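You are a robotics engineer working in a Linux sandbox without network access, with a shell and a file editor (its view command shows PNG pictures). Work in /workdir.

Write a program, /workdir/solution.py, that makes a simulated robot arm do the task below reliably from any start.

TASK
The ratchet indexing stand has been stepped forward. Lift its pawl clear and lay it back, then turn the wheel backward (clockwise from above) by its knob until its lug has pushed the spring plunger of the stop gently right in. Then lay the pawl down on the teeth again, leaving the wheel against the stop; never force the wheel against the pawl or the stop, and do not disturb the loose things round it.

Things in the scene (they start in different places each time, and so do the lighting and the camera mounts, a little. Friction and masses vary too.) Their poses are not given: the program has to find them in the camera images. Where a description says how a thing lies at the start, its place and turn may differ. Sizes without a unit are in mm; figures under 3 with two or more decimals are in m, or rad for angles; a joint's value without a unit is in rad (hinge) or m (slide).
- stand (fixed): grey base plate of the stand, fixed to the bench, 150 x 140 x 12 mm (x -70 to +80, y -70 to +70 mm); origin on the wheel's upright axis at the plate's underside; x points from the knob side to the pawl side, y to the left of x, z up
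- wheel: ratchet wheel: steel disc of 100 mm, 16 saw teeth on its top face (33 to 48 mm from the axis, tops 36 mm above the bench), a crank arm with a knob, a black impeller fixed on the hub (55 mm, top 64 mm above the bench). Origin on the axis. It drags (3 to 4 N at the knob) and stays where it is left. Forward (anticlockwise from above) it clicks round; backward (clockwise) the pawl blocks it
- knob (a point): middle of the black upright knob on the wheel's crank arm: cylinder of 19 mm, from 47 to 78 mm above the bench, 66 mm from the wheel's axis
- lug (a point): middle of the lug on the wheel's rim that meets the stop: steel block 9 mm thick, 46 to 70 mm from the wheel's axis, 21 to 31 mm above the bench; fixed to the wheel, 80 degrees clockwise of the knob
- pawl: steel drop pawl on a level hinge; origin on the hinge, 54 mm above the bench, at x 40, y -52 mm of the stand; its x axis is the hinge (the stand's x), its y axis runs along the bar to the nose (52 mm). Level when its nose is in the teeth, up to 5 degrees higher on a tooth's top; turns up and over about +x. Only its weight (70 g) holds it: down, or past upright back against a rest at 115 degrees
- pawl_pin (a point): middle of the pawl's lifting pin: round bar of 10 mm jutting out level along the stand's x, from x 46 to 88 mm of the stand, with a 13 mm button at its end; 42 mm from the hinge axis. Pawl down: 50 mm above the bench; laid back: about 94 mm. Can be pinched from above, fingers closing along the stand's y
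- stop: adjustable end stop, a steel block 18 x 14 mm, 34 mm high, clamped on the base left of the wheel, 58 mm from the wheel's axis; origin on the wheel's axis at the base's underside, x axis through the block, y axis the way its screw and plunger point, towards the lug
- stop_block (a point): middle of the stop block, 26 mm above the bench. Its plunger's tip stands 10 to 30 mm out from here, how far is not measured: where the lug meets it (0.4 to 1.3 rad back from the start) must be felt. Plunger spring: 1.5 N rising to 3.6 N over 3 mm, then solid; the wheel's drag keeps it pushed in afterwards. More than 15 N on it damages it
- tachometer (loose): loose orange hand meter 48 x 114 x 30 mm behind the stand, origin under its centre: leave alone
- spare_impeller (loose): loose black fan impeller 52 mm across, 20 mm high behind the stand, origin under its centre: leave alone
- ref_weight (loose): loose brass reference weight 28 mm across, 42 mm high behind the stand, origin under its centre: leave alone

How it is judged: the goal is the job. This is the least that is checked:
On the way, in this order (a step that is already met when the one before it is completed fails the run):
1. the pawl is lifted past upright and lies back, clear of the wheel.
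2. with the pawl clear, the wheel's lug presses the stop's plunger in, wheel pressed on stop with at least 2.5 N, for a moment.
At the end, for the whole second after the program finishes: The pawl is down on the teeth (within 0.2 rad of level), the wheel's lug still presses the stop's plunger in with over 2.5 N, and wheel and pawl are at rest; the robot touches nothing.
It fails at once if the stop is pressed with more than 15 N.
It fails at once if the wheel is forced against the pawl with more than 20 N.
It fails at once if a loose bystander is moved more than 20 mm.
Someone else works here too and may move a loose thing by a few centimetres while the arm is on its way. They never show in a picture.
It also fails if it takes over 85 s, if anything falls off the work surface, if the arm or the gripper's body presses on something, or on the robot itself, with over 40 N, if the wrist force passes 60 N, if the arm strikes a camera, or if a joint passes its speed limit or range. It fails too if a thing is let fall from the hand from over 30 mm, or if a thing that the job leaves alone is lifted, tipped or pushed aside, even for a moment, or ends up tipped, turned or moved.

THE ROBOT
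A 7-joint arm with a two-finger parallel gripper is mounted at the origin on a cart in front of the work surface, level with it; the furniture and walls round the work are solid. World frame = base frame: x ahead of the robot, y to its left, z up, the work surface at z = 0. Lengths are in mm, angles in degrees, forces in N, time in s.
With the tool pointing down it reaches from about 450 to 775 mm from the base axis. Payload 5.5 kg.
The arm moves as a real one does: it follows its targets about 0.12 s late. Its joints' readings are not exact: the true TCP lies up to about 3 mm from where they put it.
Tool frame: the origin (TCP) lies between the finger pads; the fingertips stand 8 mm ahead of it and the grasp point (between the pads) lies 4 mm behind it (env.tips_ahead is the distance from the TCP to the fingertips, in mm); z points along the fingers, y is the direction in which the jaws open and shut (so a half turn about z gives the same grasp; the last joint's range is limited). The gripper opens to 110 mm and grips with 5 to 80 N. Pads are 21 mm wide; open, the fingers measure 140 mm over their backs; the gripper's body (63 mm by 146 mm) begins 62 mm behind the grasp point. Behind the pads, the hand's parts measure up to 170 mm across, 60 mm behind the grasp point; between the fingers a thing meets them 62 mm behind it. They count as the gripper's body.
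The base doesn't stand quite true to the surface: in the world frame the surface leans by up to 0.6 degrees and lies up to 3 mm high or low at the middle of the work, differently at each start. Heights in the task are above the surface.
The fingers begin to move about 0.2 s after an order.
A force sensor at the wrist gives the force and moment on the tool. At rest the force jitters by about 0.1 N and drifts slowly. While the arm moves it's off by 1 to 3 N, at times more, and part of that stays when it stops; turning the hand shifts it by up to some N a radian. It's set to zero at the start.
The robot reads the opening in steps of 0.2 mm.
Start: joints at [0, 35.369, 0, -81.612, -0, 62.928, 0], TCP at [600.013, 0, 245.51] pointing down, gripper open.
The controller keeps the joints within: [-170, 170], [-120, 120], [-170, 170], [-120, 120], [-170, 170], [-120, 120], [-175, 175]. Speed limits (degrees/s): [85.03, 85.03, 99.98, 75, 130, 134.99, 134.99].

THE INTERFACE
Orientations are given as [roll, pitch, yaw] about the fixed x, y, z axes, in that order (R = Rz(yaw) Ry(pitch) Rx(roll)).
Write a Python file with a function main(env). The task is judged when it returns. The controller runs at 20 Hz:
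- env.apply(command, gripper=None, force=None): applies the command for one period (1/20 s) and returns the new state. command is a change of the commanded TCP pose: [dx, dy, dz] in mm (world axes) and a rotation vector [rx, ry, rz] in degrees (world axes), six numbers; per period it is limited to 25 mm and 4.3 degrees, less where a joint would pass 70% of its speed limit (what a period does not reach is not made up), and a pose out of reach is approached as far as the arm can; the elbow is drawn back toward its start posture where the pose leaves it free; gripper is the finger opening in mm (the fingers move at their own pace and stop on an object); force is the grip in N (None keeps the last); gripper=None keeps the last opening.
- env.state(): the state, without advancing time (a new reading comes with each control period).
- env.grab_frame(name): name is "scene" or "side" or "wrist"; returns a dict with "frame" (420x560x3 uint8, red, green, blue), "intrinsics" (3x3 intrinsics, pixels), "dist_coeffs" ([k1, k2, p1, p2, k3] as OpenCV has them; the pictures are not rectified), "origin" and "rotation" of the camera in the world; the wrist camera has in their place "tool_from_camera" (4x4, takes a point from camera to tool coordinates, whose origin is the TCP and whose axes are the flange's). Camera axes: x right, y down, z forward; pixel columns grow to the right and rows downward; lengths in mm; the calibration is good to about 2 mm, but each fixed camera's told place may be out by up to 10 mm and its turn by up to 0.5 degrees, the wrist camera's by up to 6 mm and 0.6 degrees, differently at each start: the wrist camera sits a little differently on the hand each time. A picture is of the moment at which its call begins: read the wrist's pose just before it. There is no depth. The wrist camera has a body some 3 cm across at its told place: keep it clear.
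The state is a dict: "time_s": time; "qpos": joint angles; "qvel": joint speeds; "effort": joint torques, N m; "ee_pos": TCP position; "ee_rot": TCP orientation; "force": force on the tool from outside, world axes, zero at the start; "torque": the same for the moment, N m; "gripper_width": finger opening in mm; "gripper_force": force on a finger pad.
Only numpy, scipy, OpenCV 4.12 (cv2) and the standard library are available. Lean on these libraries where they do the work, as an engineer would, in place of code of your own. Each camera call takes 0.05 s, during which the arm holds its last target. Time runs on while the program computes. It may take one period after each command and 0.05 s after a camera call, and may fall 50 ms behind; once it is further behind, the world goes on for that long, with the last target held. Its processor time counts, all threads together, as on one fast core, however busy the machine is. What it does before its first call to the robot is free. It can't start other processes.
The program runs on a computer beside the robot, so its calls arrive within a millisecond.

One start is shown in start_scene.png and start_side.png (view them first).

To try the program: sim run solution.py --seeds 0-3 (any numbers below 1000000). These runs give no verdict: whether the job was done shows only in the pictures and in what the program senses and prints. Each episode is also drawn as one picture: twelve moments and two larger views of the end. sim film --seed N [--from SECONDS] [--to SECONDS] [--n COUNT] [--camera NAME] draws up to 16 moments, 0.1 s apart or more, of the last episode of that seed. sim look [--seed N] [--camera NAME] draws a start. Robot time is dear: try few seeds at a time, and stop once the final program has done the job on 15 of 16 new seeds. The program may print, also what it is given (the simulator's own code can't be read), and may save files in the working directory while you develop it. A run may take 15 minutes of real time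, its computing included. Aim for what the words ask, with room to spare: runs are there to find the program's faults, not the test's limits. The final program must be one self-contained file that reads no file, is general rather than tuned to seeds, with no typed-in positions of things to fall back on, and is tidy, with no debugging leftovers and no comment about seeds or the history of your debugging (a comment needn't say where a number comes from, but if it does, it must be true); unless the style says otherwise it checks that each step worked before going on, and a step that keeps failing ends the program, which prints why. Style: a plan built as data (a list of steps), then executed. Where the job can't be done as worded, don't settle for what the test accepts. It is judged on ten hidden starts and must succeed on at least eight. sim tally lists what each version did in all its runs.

View /workdir/start_scene.png

View /workdir/start_side.png

```bash
cd /workdir; ls -la; sim --help; nproc; python3 -V
```

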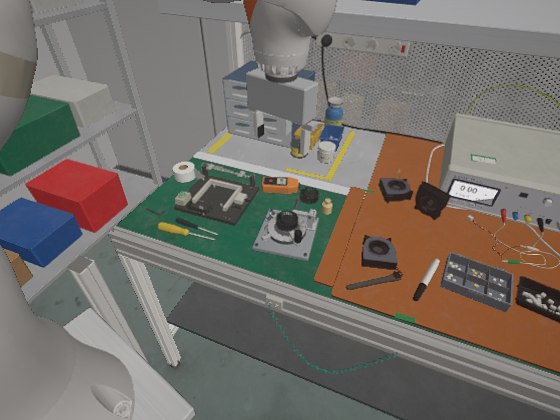

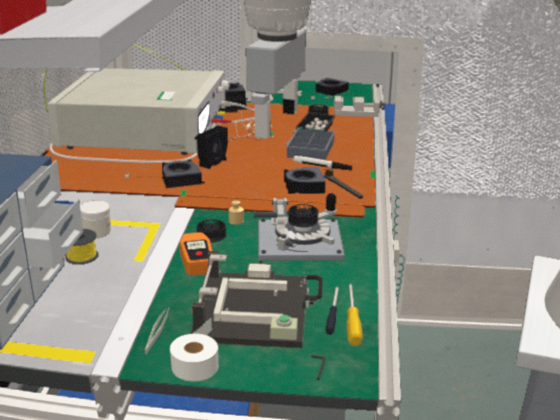

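```text
total 716
drwxr-xr-x  3 agent agent   4096 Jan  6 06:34 .
drwxr-xr-x 23 root  root    4096 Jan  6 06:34 ..
drwxr-xr-x  2 agent agent   4096 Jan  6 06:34 pics
-rw-r--r--  1 agent agent 329803 Jan  1  1970 start_scene.png
-rw-r--r--  1 agent agent 386486 Jan  1  1970 start_side.png
usage: sim [-h] {run,look,film,tally} ...

positional arguments:
  {run,look,film,tally}

options:
  -h, --help            show this help message and exit
4
Python 3.13.15
```

```bash
cd /workdir; for c in run look film tally; do sim $c --help; done; ls pics; sim look --seed 0 --camera wrist; sim look --seed 1; ls pics
```

```text
usage: sim run [-h] [--seeds SEEDS] [--film] program

positional arguments:
  program

options:
  -h, --help     show this help message and exit
  --seeds SEEDS
  --film
usage: sim look [-h] [--seed SEED] [--camera CAMERA]

options:
  -h, --help       show this help message and exit
  --seed SEED
  --camera CAMERA
usage: sim film [-h] [--seed SEED] [--from START] [--to STOP] [--n N]
                [--camera CAMERA]

options:
  -h, --help       show this help message and exit
  --seed SEED
  --from START
  --to STOP
  --n N
  --camera CAMERA
usage: sim tally [-h] [program]

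positional arguments:
  program

options:
  -h, --help  show this help message and exit
picture: /workdir/pics/look_1.png
picture: /workdir/pics/look_2.png
look_1.png
look_2.png
```

View /workdir/pics/look_1.png

View /workdir/pics/look_2.png

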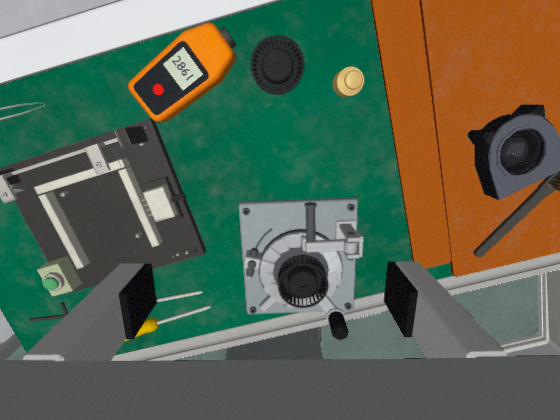

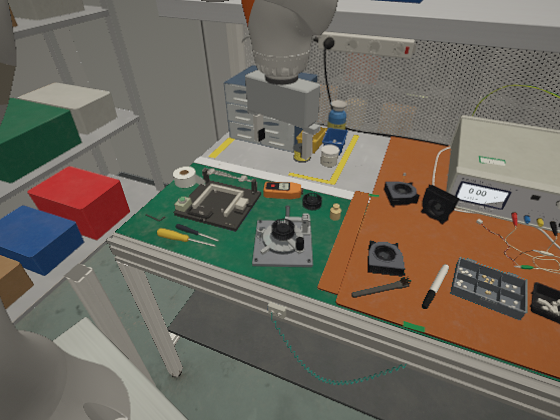

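```bash
cd /workdir; mkdir -p data; cat > probe.py <<'E'
import numpy as np, pickle, time, os
def main(env):
    s=env.state(); print(s, env.tips_ahead)
    out={'s':s}
    for n in ['wrist','scene','side']:
        f=env.grab_frame(n); out[n]=f
        print(n,{k:np.round(v,3).tolist() for k,v in f.items() if k!='frame'})
    pickle.dump(out,open('/workdir/data/start_%d.pkl'%(time.time()*1000),'wb'))
E
sim run probe.py --seeds 0-1; for i in 2 3 4 5 6 7 8 9 10 11 12 13; do sim look --seed $i --camera wrist; done; ls data
```

```text
seed 0: ran (1.45 s)
  peaks (forces smoothed over 0.04 s; joint_speed as a share of its limit): {'wrist_N': 0.04, 'joint_speed': 0.0}
  printed:
    {'time_s': 0.0, 'qpos': array([-2.86412120e-04,  3.53685320e+01,  5.61550695e-04, -8.16119719e+01,
           -7.57395225e-08,  6.29272420e+01,  5.61348110e-04]), 'qvel': array([-0.03885973, -0.01529467, -0.0372282 , -0.03032779,  0.0177626 ,
           -0.01097991,  0.00724233]), 'effort': array([-3.59858914e-01, -6.02145116e+01, -6.66476462e-01,  2.46781937e+01,
           -6.57231093e-01,  1.35305926e-02,  2.33077367e-02]), 'ee_pos': array([6.00018002e+02, 2.44519207e-03, 2.45512688e+02]), 'ee_rot': array([1.79999674e+02, 9.22540828e-02, 1.79999610e+02]), 'force': array([0., 0., 0.]), 'torque': array([-0.00292537, -0.00189223, -0.00440021]), 'gripper_force': 0.0, 'gripper_width': 110.594} 8.0
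    wrist {'intrinsics': [[319.913, 0.0, 278.867], [0.0, 319.913, 209.165], [0.0, 0.0, 1.0]], 'dist_coeffs': [-0.011, 0.0, 0.0, 0.0, 0.0], 'tool_from_camera': [[-0.0, 0.958, 0.288, -72.657], [-1.0, -0.0, 0.0, -6.198], [0.0, -0.288, 0.958, -129.428], [0.0, 0.0, 0.0, 1.0]]}
    scene {'intrinsics': [[338.774, 0.0, 281.803], [0.0, 338.774, 206.258], [0.0, 0.0, 1.0]], 'dist_coeffs': [0.008, 0.0, 0.0, 0.0, 0.0], 'origin': [67.422, -418.819, 604.681], 'rotation': [-129.955, 1.936, -53.368]}
    side {'intrinsics': [[764.165, 0.0, 286.143], [0.0, 764.165, 216.508], [0.0, 0.0, 1.0]], 'dist_coeffs': [-0.32, 0.0, 0.0, 0.0, 0.0], 'origin': [155.748, 1103.992, 646.891], 'rotation': [-115.951, 0.735, -159.807]}
seed 1: ran (1.45 s)
  peaks (forces smoothed over 0.04 s; joint_speed as a share of its limit): {'wrist_N': 0.02, 'joint_speed': 0.0}
  printed:
    {'time_s': 0.0, 'qpos': array([ 6.44778691e-05,  3.53688592e+01,  7.11282757e-05, -8.16123335e+01,
            1.01756038e-04,  6.29281737e+01, -1.48369375e-04]), 'qvel': array([-0.03833836, -0.00864496,  0.0359427 ,  0.04247371,  0.00595972,
            0.04417661,  0.01585958]), 'effort': array([ 1.40803820e-02, -5.99133784e+01, -4.69229593e-01,  2.48389652e+01,
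           -6.19052753e-01, -4.33970996e-03,  2.29584824e-02]), 'ee_pos': array([6.00009984e+02, 1.80056452e-03, 2.45507002e+02]), 'ee_rot': array([ 1.79999868e+02,  9.06336016e-02, -1.79999776e+02]), 'force': array([0., 0., 0.]), 'torque': array([ 0.00434218, -0.0099347 ,  0.00293928]), 'gripper_force': 0.0, 'gripper_width': 110.594} 8.0
    wrist {'intrinsics': [[319.913, 0.0, 278.867], [0.0, 319.913, 209.165], [0.0, 0.0, 1.0]], 'dist_coeffs': [-0.011, 0.0, 0.0, 0.0, 0.0], 'tool_from_camera': [[-0.0, 0.958, 0.288, -72.657], [-1.0, -0.0, 0.0, -6.197], [0.0, -0.288, 0.958, -129.428], [0.0, 0.0, 0.0, 1.0]]}
    scene {'intrinsics': [[338.774, 0.0, 281.803], [0.0, 338.774, 206.258], [0.0, 0.0, 1.0]], 'dist_coeffs': [0.008, 0.0, 0.0, 0.0, 0.0], 'origin': [90.229, -395.563, 607.242], 'rotation': [-129.867, 0.525, -52.714]}
    side {'intrinsics': [[764.165, 0.0, 286.143], [0.0, 764.165, 216.508], [0.0, 0.0, 1.0]], 'dist_coeffs': [-0.32, 0.0, 0.0, 0.0, 0.0], 'origin': [178.824, 1112.514, 664.279], 'rotation': [-116.775, -0.154, -160.879]}
2 run
picture: /workdir/pics/look_3.png
picture: /workdir/pics/look_4.png
picture: /workdir/pics/look_5.png
picture: /workdir/pics/look_6.png
picture: /workdir/pics/look_7.png
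picture: /workdir/pics/look_8.png
picture: /workdir/pics/look_9.png
picture: /workdir/pics/look_10.png
picture: /workdir/pics/look_11.png
picture: /workdir/pics/look_12.png
picture: /workdir/pics/look_13.png
picture: /workdir/pics/look_14.png
start_1799217301901.pkl
start_1799217302114.pkl
```

```bash
cd /workdir; python3 -c "
import cv2,numpy as np
I=[cv2.imread(f'pics/look_{i}.png') for i in range(3,15)]
cv2.imwrite('m.png',np.vstack([np.hstack(I[i:i+3]) for i in range(0,12,3)]))"
```

View /workdir/m.png

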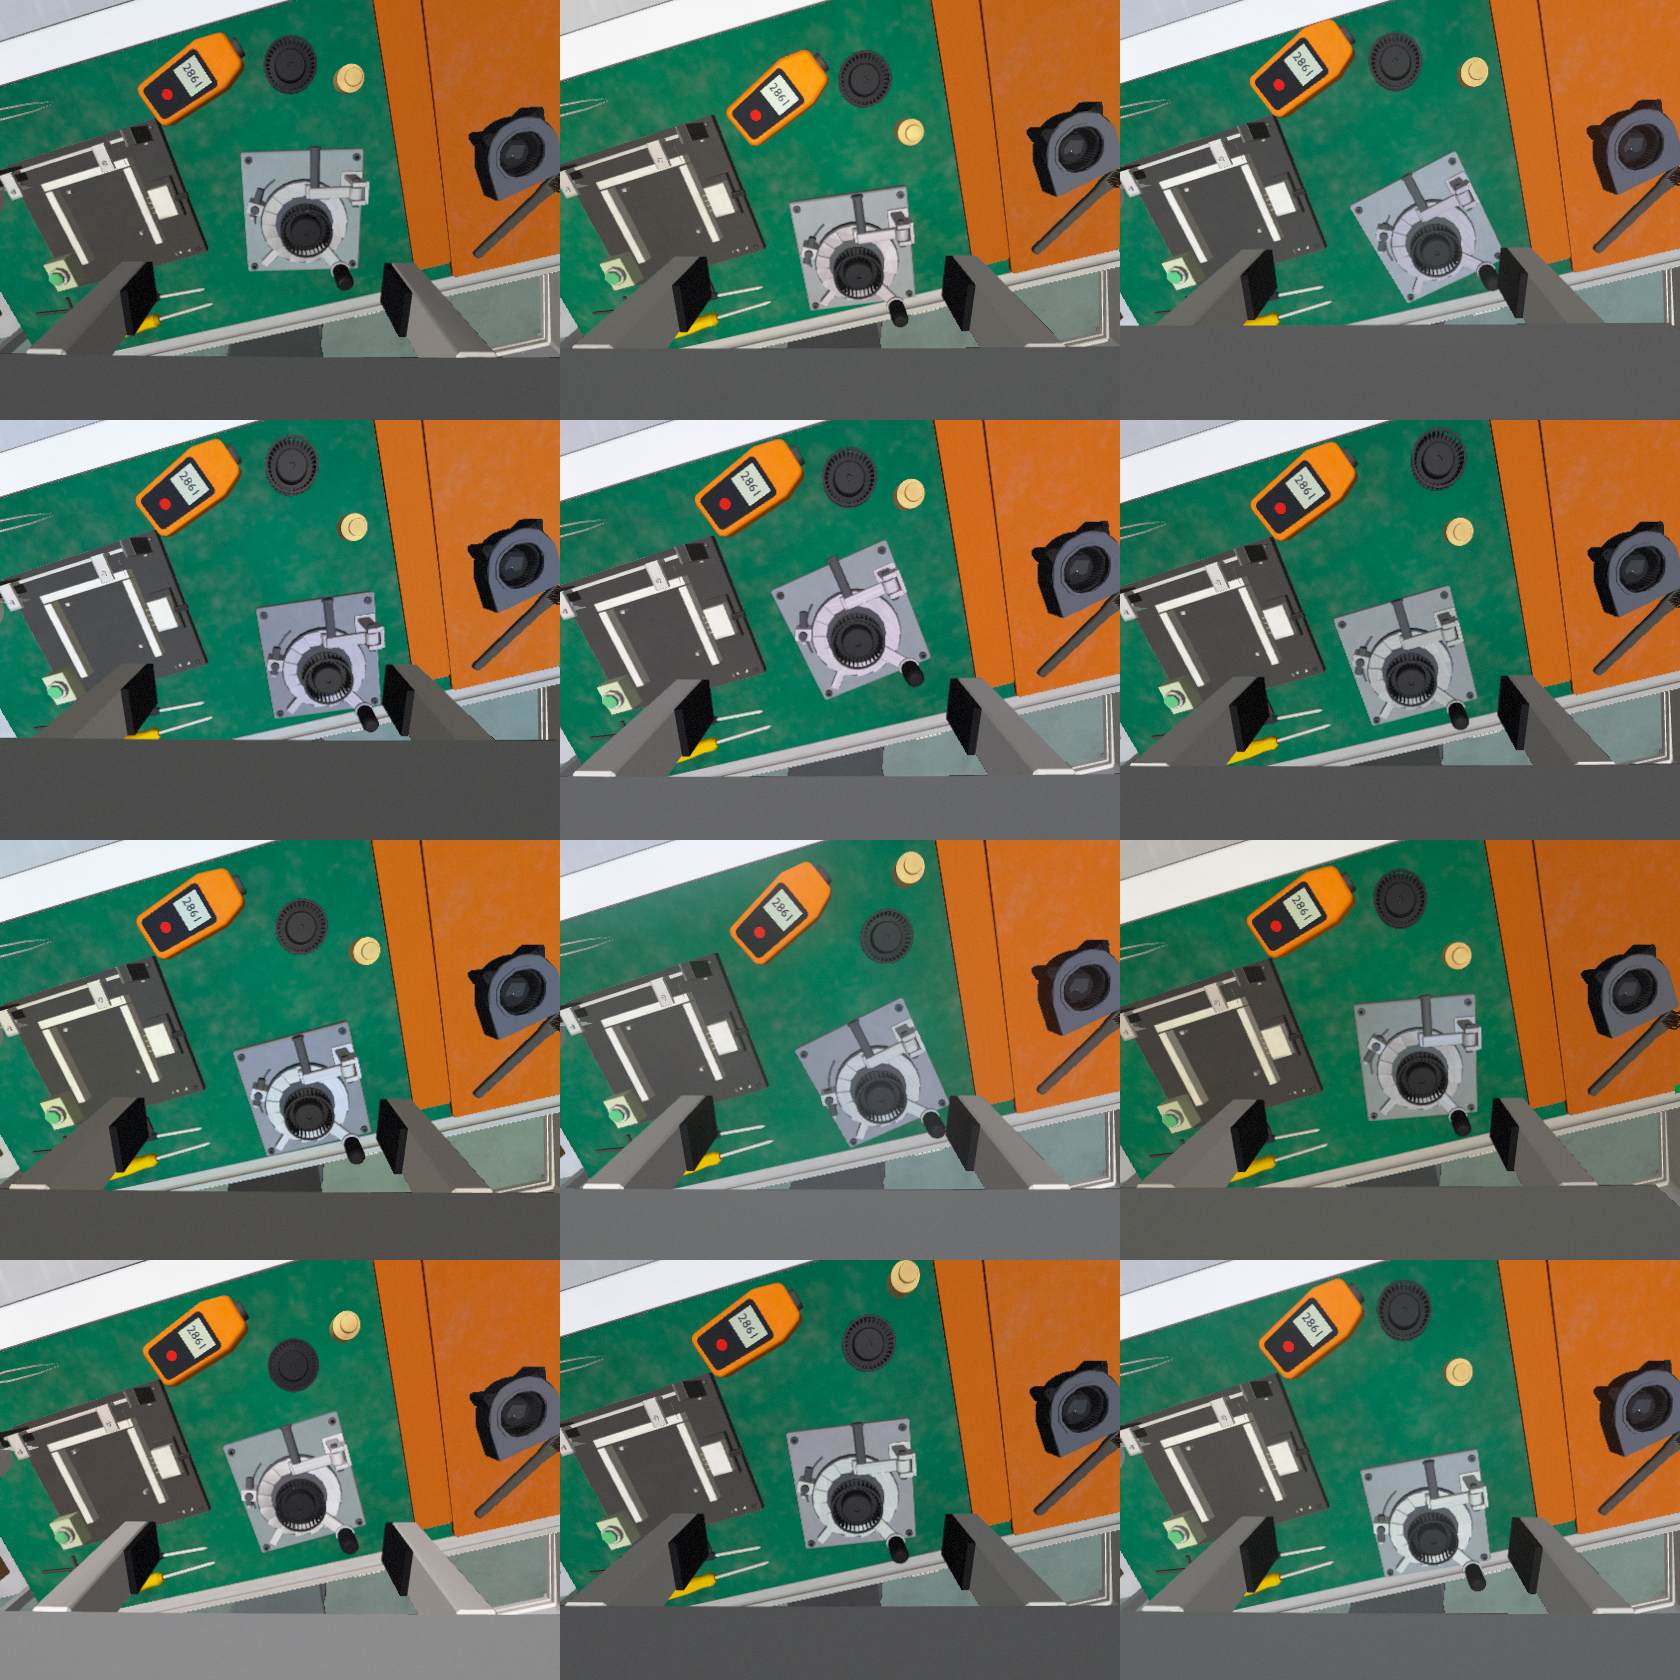

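```bash
cd /workdir; cat > probe.py <<'E'
import numpy as np, pickle, time, os
from scipy.spatial.transform import Rotation as Rot
def main(env):
    s=env.state()
    P=s['ee_pos'].copy(); R=Rot.from_euler('xyz',s['ee_rot'],degrees=True)
    out=[]
    def snap():
        s=env.state(); out.append((s,env.grab_frame('wrist'))); print(np.round(s['ee_pos'],2),np.round(s['ee_rot'],2),np.round(s['force'],2),np.round(s['qpos'],1))
    def go(p,yaw,tilt=0,g=None):
        nonlocal P,R
        R1=Rot.from_euler('z',yaw,degrees=True)*Rot.from_euler('y',tilt,degrees=True)*Rot.from_euler('xyz',[180,0,180],degrees=True)
        d=np.array(p)-P; rv=(R1*R.inv()).as_rotvec(degrees=True)
        n=int(max(np.linalg.norm(d)/120,np.linalg.norm(rv)/45,.5)*20*1.3)
        u=np.diff((1-np.cos(np.linspace(0,np.pi,n+1)))/2)
        for k in u: env.apply(np.r_[d*k,rv*k],gripper=g)
        for k in range(10): env.apply(np.zeros(6))
        P=np.array(p,float);R=R1; snap()
    snap()
    go([560,0,140],15); go([560,20,140],-45); go([570,-10,140],75); go([560,0,140],15,25);go([600,0,130],15,-20); go([600,0,115],15,0,30); go([600,0,115],15,0,0)
    pickle.dump(out,open('/workdir/data/views_%d.pkl'%(time.time()*1000),'wb'))
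E
sim run probe.py --seeds 0-1; python3 -c "
import cv2,numpy as np,pickle,glob
o=pickle.load(open(sorted(glob.glob('data/views*'))[0],'rb'))
I=[f['frame'][...,::-1] for s,f in o]; I.append(I[0]*0)
cv2.imwrite('m.png',np.vstack([np.hstack(I[i:i+3]) for i in range(0,9,3)]))
cv2.imwrite('z.png',cv2.resize(I[1],None,fx=3,fy=3,interpolation=cv2.INTER_CUBIC))"
```

View /workdir/m.png

View /workdir/z.png

```text
seed 0: ran (16.0 s)
  peaks (forces smoothed over 0.04 s; joint_speed as a share of its limit): {'wrist_N': 1.05, 'joint_speed': 0.55}
  printed:
    [600.02   0.   245.51] [1.8e+02 9.0e-02 1.8e+02] [0. 0. 0.] [ -0.   35.4   0.  -81.6  -0.   62.9   0. ]
    [ 5.5999e+02 -2.0000e-02  1.4000e+02] [-180.   -0. -165.] [-0.78  0.25 -0.18] [ -1.6  39.2   2.3 -93.4  -2.   47.5 -13.5]
    [559.99  19.99 139.99] [-180.   -0.  135.] [ 2.32 -1.58 -0.33] [  8.   39.5  -8.4 -93.3   7.2  47.8  41.7]
    [569.99 -10.   140.  ] [-180.   -0. -105.] [-4.34 -1.86 -0.01] [ -9.4  40.7  12.  -91.4 -10.4  48.9 -68.4]
    [559.99  -0.   140.  ] [ 180.  -25. -165.] [-1.4  -0.03 -0.2 ] [  6.   53.8  -6.1 -69.5  -0.8  81.2 -13.4]
    [ 6.0e+02 -1.0e-02  1.3e+02] [-180.   20. -165.] [-0.84  0.21  0.21] [  -7.    37.1    5.5 -103.1    7.7   21.1  -24.9]
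    [ 5.9999e+02 -1.0000e-02  1.1499e+02] [-180.   -0. -165.] [-1.26  0.2   0.2 ] [  1.   45.5  -1.6 -85.8   1.5  48.7 -16. ]
    [600.  -0. 115.] [-180.   -0. -165.] [-1.2   0.1   0.14] [  0.7  45.5  -1.  -85.8   1.   48.7 -15.7]
seed 1: ran (16.0 s)
  peaks (forces smoothed over 0.04 s; joint_speed as a share of its limit): {'wrist_N': 1.07, 'joint_speed': 0.55}
  printed:
    [600.01   0.   245.51] [ 1.8e+02  9.0e-02 -1.8e+02] [0. 0. 0.] [  0.   35.4   0.  -81.6   0.   62.9  -0. ]
    [560.    -0.   140.01] [-180.    0. -165.] [0.6  0.5  0.31] [ -1.6  39.2   2.3 -93.4  -2.   47.5 -13.5]
    [560.    19.99 140.  ] [-180.    0.  135.] [-1.81 -0.21 -0.2 ] [  8.   39.5  -8.4 -93.3   7.2  47.8  41.7]
    [570. -10. 140.] [ 180.    0. -105.] [0.91 3.57 0.23] [ -9.4  40.7  12.  -91.4 -10.4  48.9 -68.4]
    [560.  -0. 140.] [-180.  -25. -165.] [ 1.4   0.87 -0.98] [  6.   53.8  -6.1 -69.5  -0.8  81.2 -13.4]
    [600.01  -0.   130.01] [-180.   20. -165.] [-0.07  0.29  0.49] [  -7.    37.1    5.5 -103.1    7.7   21.1  -24.9]
    [ 6.00e+02 -1.00e-02  1.15e+02] [-180.    0. -165.] [0.64 0.33 0.13] [  1.   45.5  -1.6 -85.8   1.5  48.7 -16. ]
    [600.  -0. 115.] [-180.   -0. -165.] [0.57 0.29 0.22] [  0.7  45.5  -1.  -85.8   1.   48.7 -15.7]
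seed 0 drawn, picture: /workdir/pics/film_4_0.png
seed 1 drawn, picture: /workdir/pics/film_4_1.png
2 run
```

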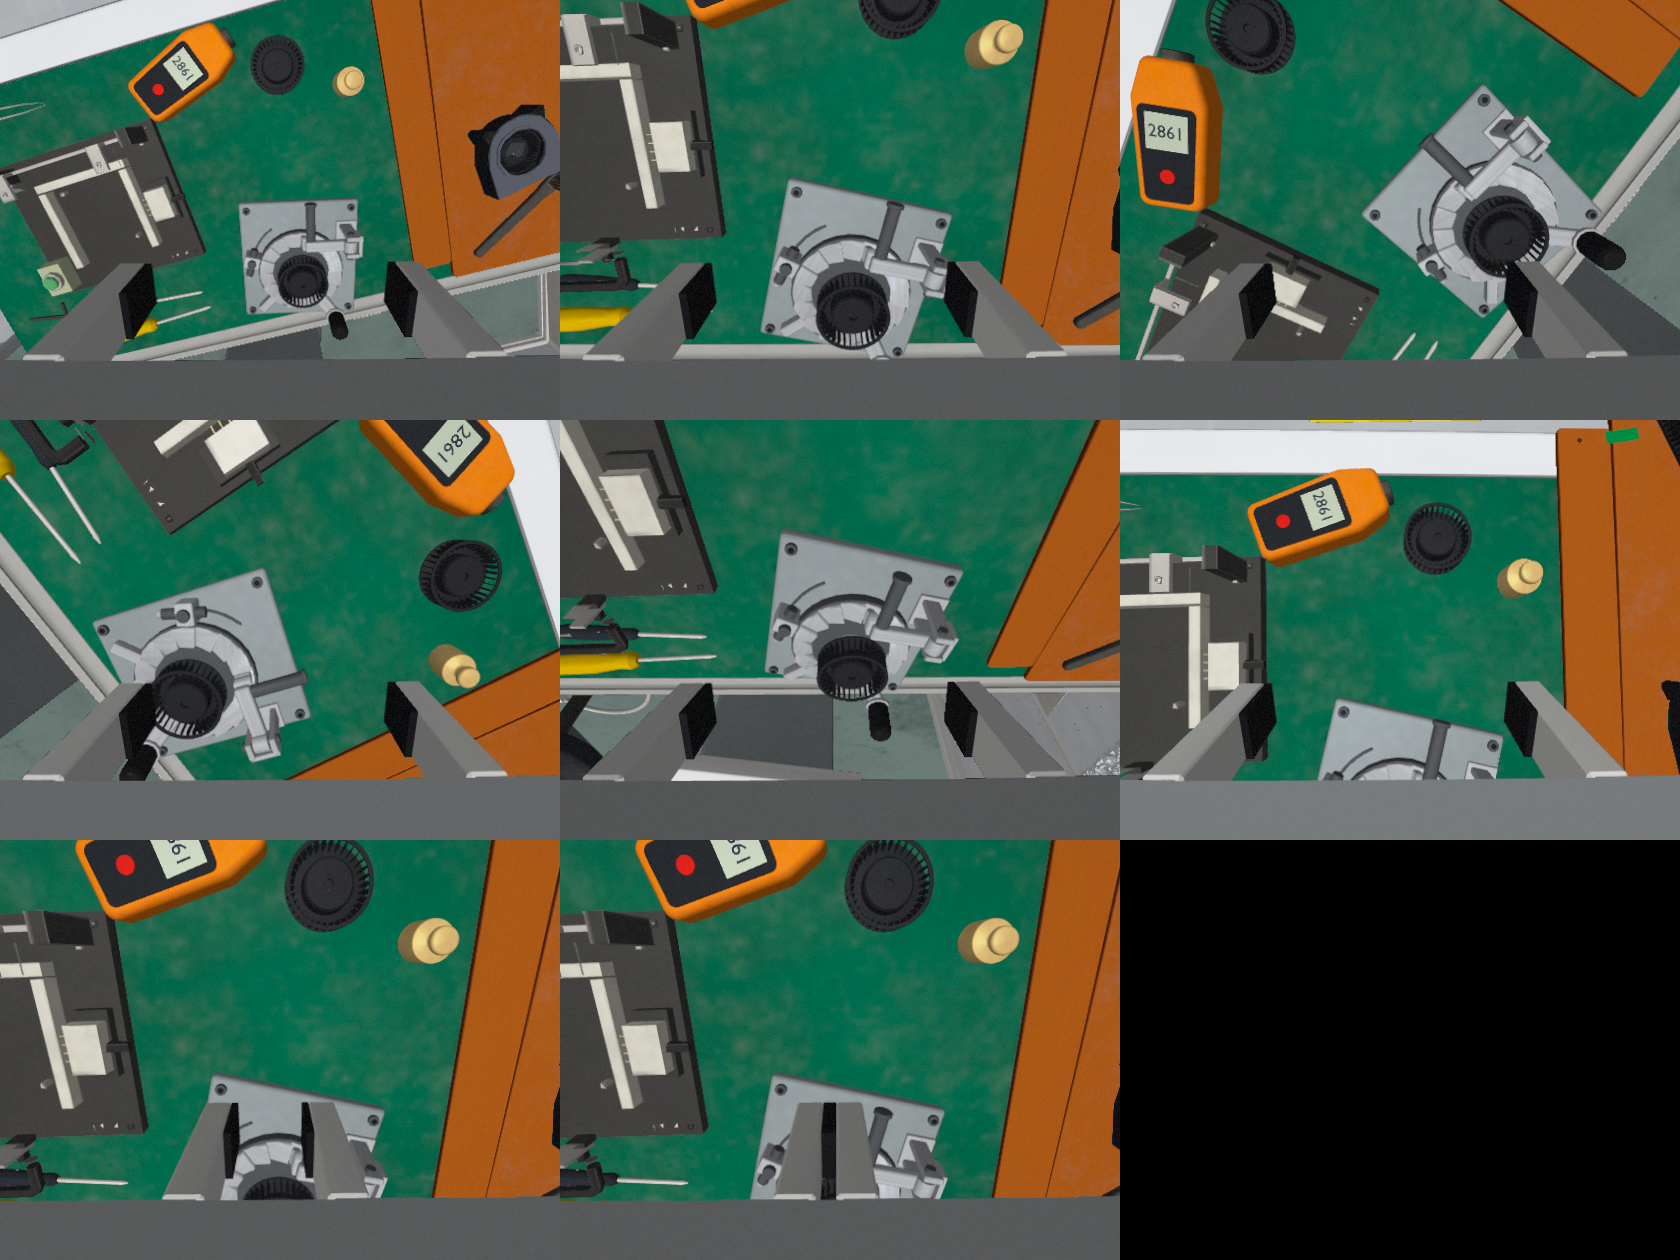

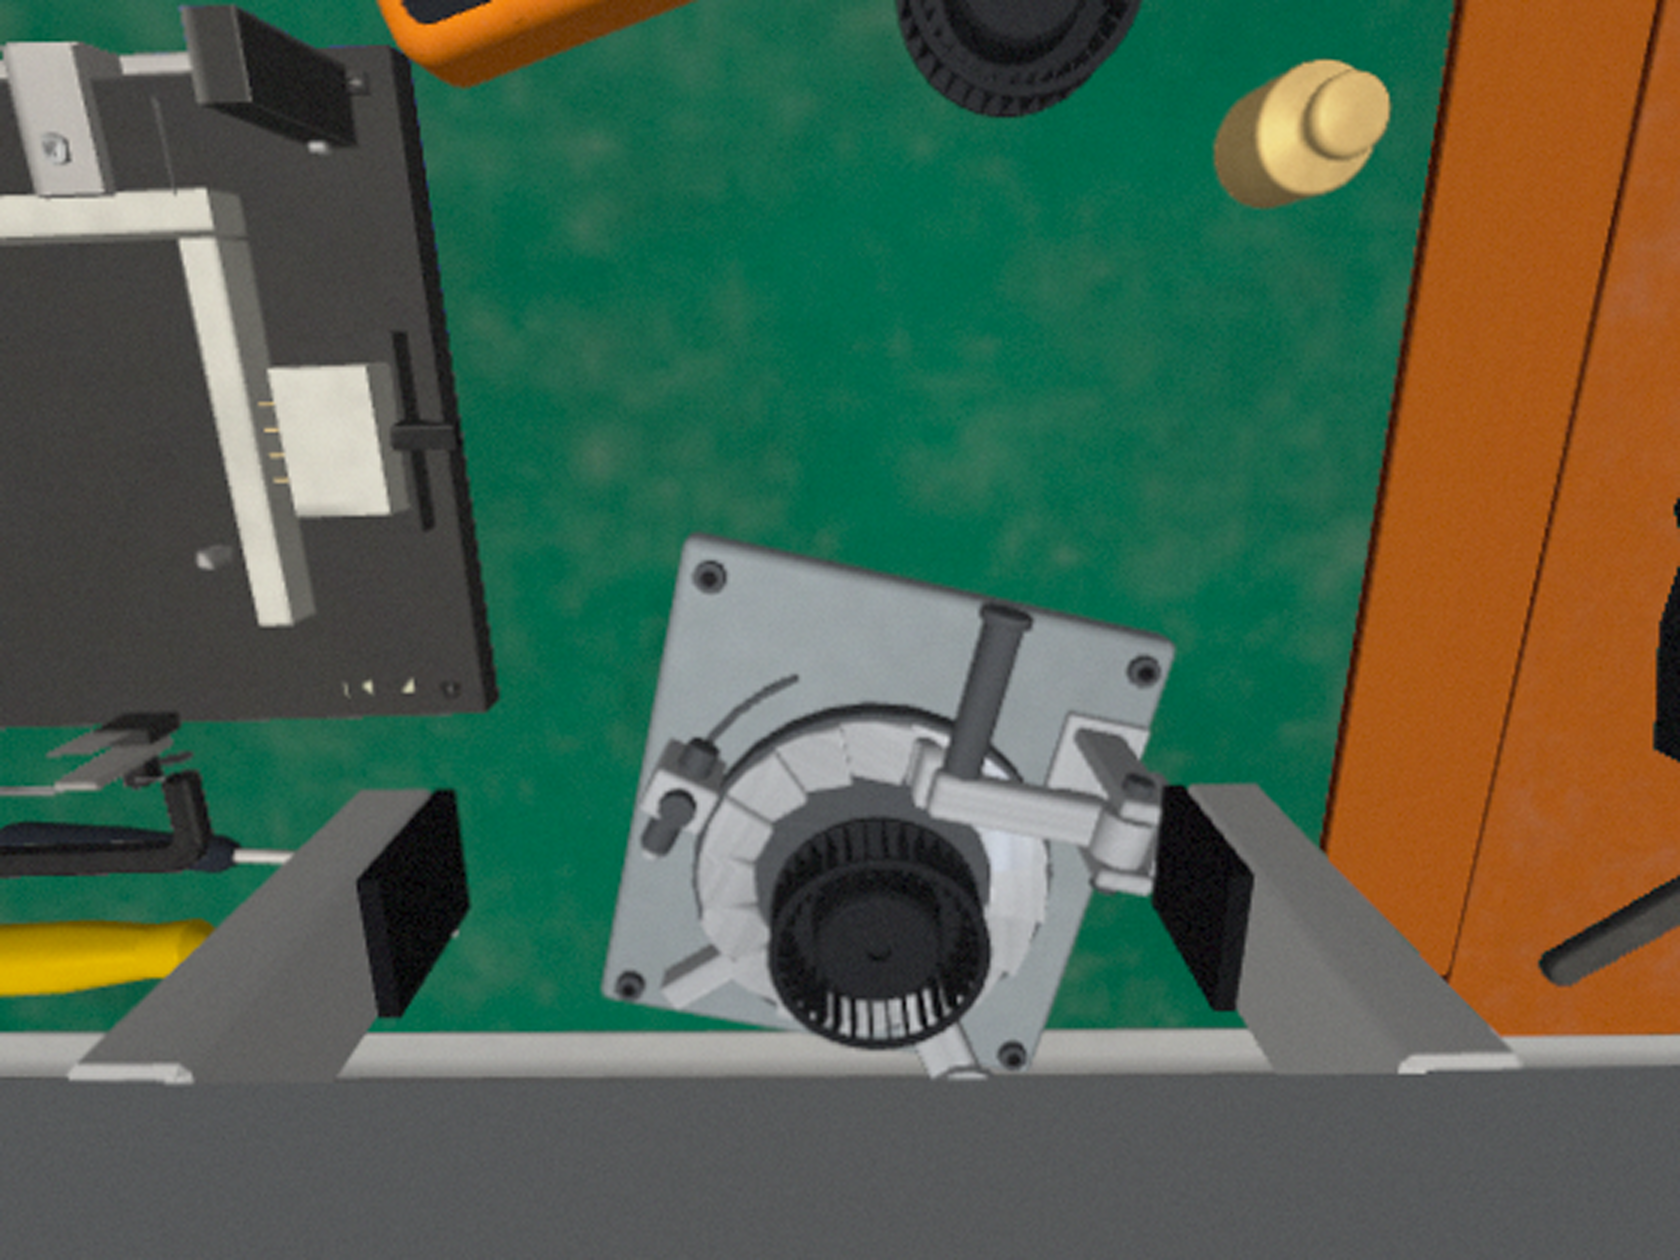

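```bash
cd /workdir; cat > vis.py <<'E'
import numpy as np, cv2
from scipy.spatial.transform import Rotation as Rot
from scipy.optimize import least_squares
from scipy import ndimage

def pose(rot, pos):
    T=np.eye(4); T[:3,:3]=rot.as_matrix(); T[:3,3]=pos; return T
def pose6(v): return pose(Rot.from_rotvec(v[3:],degrees=True), v[:3])
def place(T,p): return np.asarray(p,float)@T[:3,:3].T+T[:3,3]
class View:
    def __init__(s,st,f):
        s.img=f['frame']; s.gray=cv2.cvtColor(s.img,cv2.COLOR_RGB2GRAY).astype(np.float32)
        s.K=np.array(f['intrinsics'],float); s.D=np.array(f['dist_coeffs'],float)
        s.tool=pose(Rot.from_euler('xyz',st['ee_rot'],degrees=True),st['ee_pos']); s.mount=np.array(f['tool_from_camera'],float)
    def project(s,p,fix=np.eye(4)):
        c=place(np.linalg.inv(s.tool@s.mount@fix),p)
        xy=c[...,:2]/c[...,2:]
        r2=(xy**2).sum(-1,keepdims=True)
        return xy*(1+s.D[0]*r2)*[s.K[0,0],s.K[1,1]]+s.K[:2,2]
    def sample(s,img,p,fix=np.eye(4)):
        uv=s.project(p,fix).astype(np.float32)
        return cv2.remap(img,uv,None,cv2.INTER_LINEAR)

def coarse(v):
    step=2.5
    xs=np.arange(380,800,step); ys=np.arange(-220,220,step)
    X,Y=np.meshgrid(xs,ys)
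    hsv=cv2.cvtColor(cv2.GaussianBlur(v.img,(3,3),0),cv2.COLOR_RGB2HSV).astype(np.float32)
    grey=(hsv[...,1]<90).astype(np.float32)
    layer=lambda im,z:v.sample(im,np.dstack([X,Y,X*0+z]))
    val=hsv[...,2]/255
    Ls=[layer(grey*np.clip(val*2,0,1),12),layer(val,50)]
    g=np.arange(-48,49)*step; gx,gy=np.meshgrid(g,g)
    best=[]
    for yaw in np.arange(-180,180,4):
        c,s=np.cos(np.radians(yaw)),np.sin(np.radians(yaw))
        x,y=c*gx+s*gy,-s*gx+c*gy
        d=np.maximum(abs(x-5)-75,abs(y)-70); r=np.hypot(x,y)
        def con(a,b): return (a/a.sum()-b/b.sum()).astype(np.float32)
        t0=con((d<0)&(d>-14),(d>0)&(d<14))
        t1=.5*con((r>34)&(r<46),r<24)+.5*con((x>50)&(x<78)&(abs(abs(y+10)-13)<5),(x>50)&(x<78)&(abs(y+10)<4))
        sc=cv2.matchTemplate(Ls[0],t0,cv2.TM_CCORR)+cv2.matchTemplate(Ls[1],t1,cv2.TM_CCORR)
        _,m,_,(i,j)=cv2.minMaxLoc(sc)
        best.append((m,xs[i+48],ys[j+48],yaw))
    best=np.array(best); b=best[best[:,0].argmax()]
    other=best[abs((best[:,3]-b[3]+180)%360-180)>30,0].max()
    return b,other
def screws(v,T,S,fix=np.eye(4),reach=9):
    step=.4; n=int((reach+7)/step); g=np.arange(-n,n+1)*step; gx,gy=np.meshgrid(g,g)
    k=int(7/step); r=np.hypot(gx,gy)[n-k:n+k+1,n-k:n+k+1]
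    t=(np.clip((r-4.2)/1.2+.5,0,1)*.8+.2*np.clip((r-2.)/1.2+.5,0,1)).astype(np.float32); mask=(r<6.8).astype(np.float32)
    out=[]
    for i,s in enumerate(S):
        patch=v.sample(v.gray,place(T,s+np.dstack([gx,gy,gx*0])),fix)
        sc=np.nan_to_num(cv2.matchTemplate(patch,t,cv2.TM_CCOEFF_NORMED,mask=mask),posinf=0,neginf=0)
        _,m,_,(a,b)=cv2.minMaxLoc(sc)
        w=np.clip(sc-(m-.08),0,None); lab,_=ndimage.label(w>0); b,a=ndimage.center_of_mass(w,lab,lab[b,a])
        p=s+np.array([a+k-n,b+k-n,0])*step
        out.append((i,m,v.project(place(T,p),fix)))
    return out
E
cat > t1.py <<'E'
from vis import *
import pickle,glob,time
np.set_printoptions(precision=2,suppress=True,linewidth=150)
fs=sorted(glob.glob('data/views*')); o=pickle.load(open(fs[0],'rb'))
S=np.array([[72,62,14],[72,-62,14],[-62,-62,14],[-62,62,14]],float)
for i in range(3,15):
    f=dict(o[0][1]); f['frame']=cv2.imread(f'pics/look_{i}.png')[...,::-1].copy(); v=View(o[0][0],f)
    t=time.time(); b,ot=coarse(v); T=pose6([b[1],b[2],0,0,0,b[3]]); print(b,round(ot,2),round(time.time()-t,2),np.array([m for _,m,_ in screws(v,T,S)]))
for fn in fs:
    o=pickle.load(open(fn,'rb')); V=[View(*a) for a in o]
    b,_=coarse(V[0]); T=pose6([b[1],b[2],0,0,0,b[3]]); print(b)
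    obs=[]
    for v in V:
        r=screws(v,T,S,reach=12); print(np.array([m for _,m,_ in r])); obs+=[(v,i,uv) for i,m,uv in r if m>.8]
    def res(x):
        T=pose6(x[:6]); F=pose6(x[6:12]); SS=S+np.c_[np.sign(S[:,0])*x[12],np.sign(S[:,1])*x[13],np.zeros(4)]
        return np.r_[np.concatenate([v.project(place(T,SS[i]),F)-uv for v,i,uv in obs])/.3,x[6:9]/4,x[9:12]/.4,x[3:5]/.4]
    r=least_squares(res,np.r_[b[1],b[2],0,0,0,b[3],np.zeros(8)],loss='soft_l1'); print(r.x); print(np.sqrt(np.diag(np.linalg.inv(r.jac.T@r.jac)))); print(r.fun*.3)
    T=pose6(r.x[:6]); F=pose6(r.x[6:12]); ims=[]
    for v in V[:6]:
        im=cv2.resize(v.img[...,::-1],None,fx=3,fy=3,interpolation=cv2.INTER_CUBIC)
        def dr(p,c=(0,0,255)): cv2.polylines(im,[((v.project(place(T,p),F)+.5)*3-.5).round().astype(np.int32)],True,c,1)
        a=np.linspace(0,2*np.pi,50)
        dr([[80,70,12],[80,-70,12],[-70,-70,12],[-70,70,12]]); dr(np.c_[27.5*np.cos(a),27.5*np.sin(a),a*0+64])
        for x in (46,88): dr(np.c_[a*0+x,-10.2+5*np.cos(a),50+5*np.sin(a)])
        dr([[20,-52,54],[60,-52,54]])
        c=v.project(place(T,[0,0,30]),F)*3; ims.append(cv2.getRectSubPix(im,(660,660),tuple(c)))
    cv2.imwrite('m%d.png'%fs.index(fn),np.vstack([np.hstack(ims[:3]),np.hstack(ims[3:])]))
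E
python3 t1.py
```

View /workdir/m1.png

```text
[  1.3 555.  -35.    0. ] 1.09 0.26 [0.97 0.95 0.91 0.91]
[  1.12 505.   -27.5    8.  ] 0.93 0.25 [0.95 0.94 0.9  0.87]
[  1.25 532.5  -45.    28.  ] 1.07 0.25 [0.96 0.97 0.54 0.9 ]
[  1.15 522.5  -57.5    8.  ] 0.97 0.24 [0.94 0.93 0.91 0.91]
[  1.3 565.  -25.   24. ] 1.09 0.25 [0.95 0.96 0.92 0.92]
[  1.24 520.   -17.5   16.  ] 1.08 0.24 [0.94 0.96 0.91 0.89]
[  1.1 502.5 -40.   16. ] 0.93 0.25 [0.94 0.95 0.87 0.88]
[  1.15 525.   -50.    28.  ] 0.98 0.25 [0.95 0.95 0.88 0.89]
[  1.21 545.   -30.     4.  ] 1.04 0.24 [0.93 0.95 0.89 0.9 ]
[  1.28 537.5  -27.5   16.  ] 1.08 0.25 [0.95 0.95 0.86 0.87]
[  1.27 537.5  -25.     8.  ] 1.07 0.32 [0.96 0.95 0.91 0.9 ]
[  1.  500.  -42.5  12. ] 0.83 0.27 [0.95 0.95 0.89 0.9 ]
[  0.99 500.   -30.     0.  ]
[0.95 0.95 0.88 0.86]
[0.94 0.91 0.82 0.8 ]
[0.93 0.92 0.85 0.83]
[0.95 0.85 0.78 0.83]
[0.86 0.8  0.73 0.68]
[0.94 0.91 0.   0.3 ]
[0.9  0.86 0.33 0.36]
[0.9  0.87 0.31 0.34]
[500.25 -31.24   3.16   0.27  -0.09   2.15  -3.31  -4.54   0.85   0.06   0.53   0.08  -1.26  -1.12]
[0.27 0.24 0.74 0.19 0.22 0.12 0.41 0.54 0.46 0.09 0.08 0.11 0.26 0.2 ]
[ 0.07  0.16 -0.03  0.27 -0.01 -0.04  0.04 -0.06 -0.   -0.07 -0.06  0.04  0.07 -0.14 -0.1   0.    0.   -0.01  0.1   0.09 -0.01  0.01 -0.05 -0.06
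 -0.06  0.01 -0.02  0.13 -0.11 -0.11 -0.11 -0.13 -0.24 -0.08  0.13  0.02  0.13 -0.02  0.14  0.01  0.1   0.09 -0.25 -0.34  0.06  0.04  0.39  0.06
  0.2  -0.07]
[  1.21 545.   -35.    36.  ]
[0.93 0.95 0.91 0.88]
[0.92 0.94 0.51 0.83]
[0.91 0.94 0.88 0.86]
[0.95 0.91 0.79 0.84]
[0.86 0.89 0.71 0.61]
[0.93 0.95 0.28 0.33]
[0.88 0.93 0.75 0.34]
[0.88 0.93 0.75 0.38]
[548.55 -40.67   0.77   0.09   0.27  35.56   3.56  -3.26  -0.07   0.11   0.17   0.03  -1.16  -1.12]
[0.17 0.19 0.69 0.23 0.23 0.11 0.39 0.5  0.39 0.09 0.08 0.1  0.25 0.2 ]
[ 0.06  0.12  0.08  0.2  -0.05  0.03 -0.02 -0.05 -0.05  0.04  0.01  0.12  0.04 -0.1  -0.02 -0.03 -0.06  0.04  0.07 -0.02  0.01 -0.04  0.01  0.02
 -0.05 -0.09  0.    0.03 -0.27 -0.01  0.1  -0.05 -0.11 -0.12 -0.26 -0.06  0.09  0.02  0.1   0.01  0.09  0.01  0.11 -0.01  0.27 -0.24 -0.01  0.08
  0.13  0.02  0.07  0.21]
```

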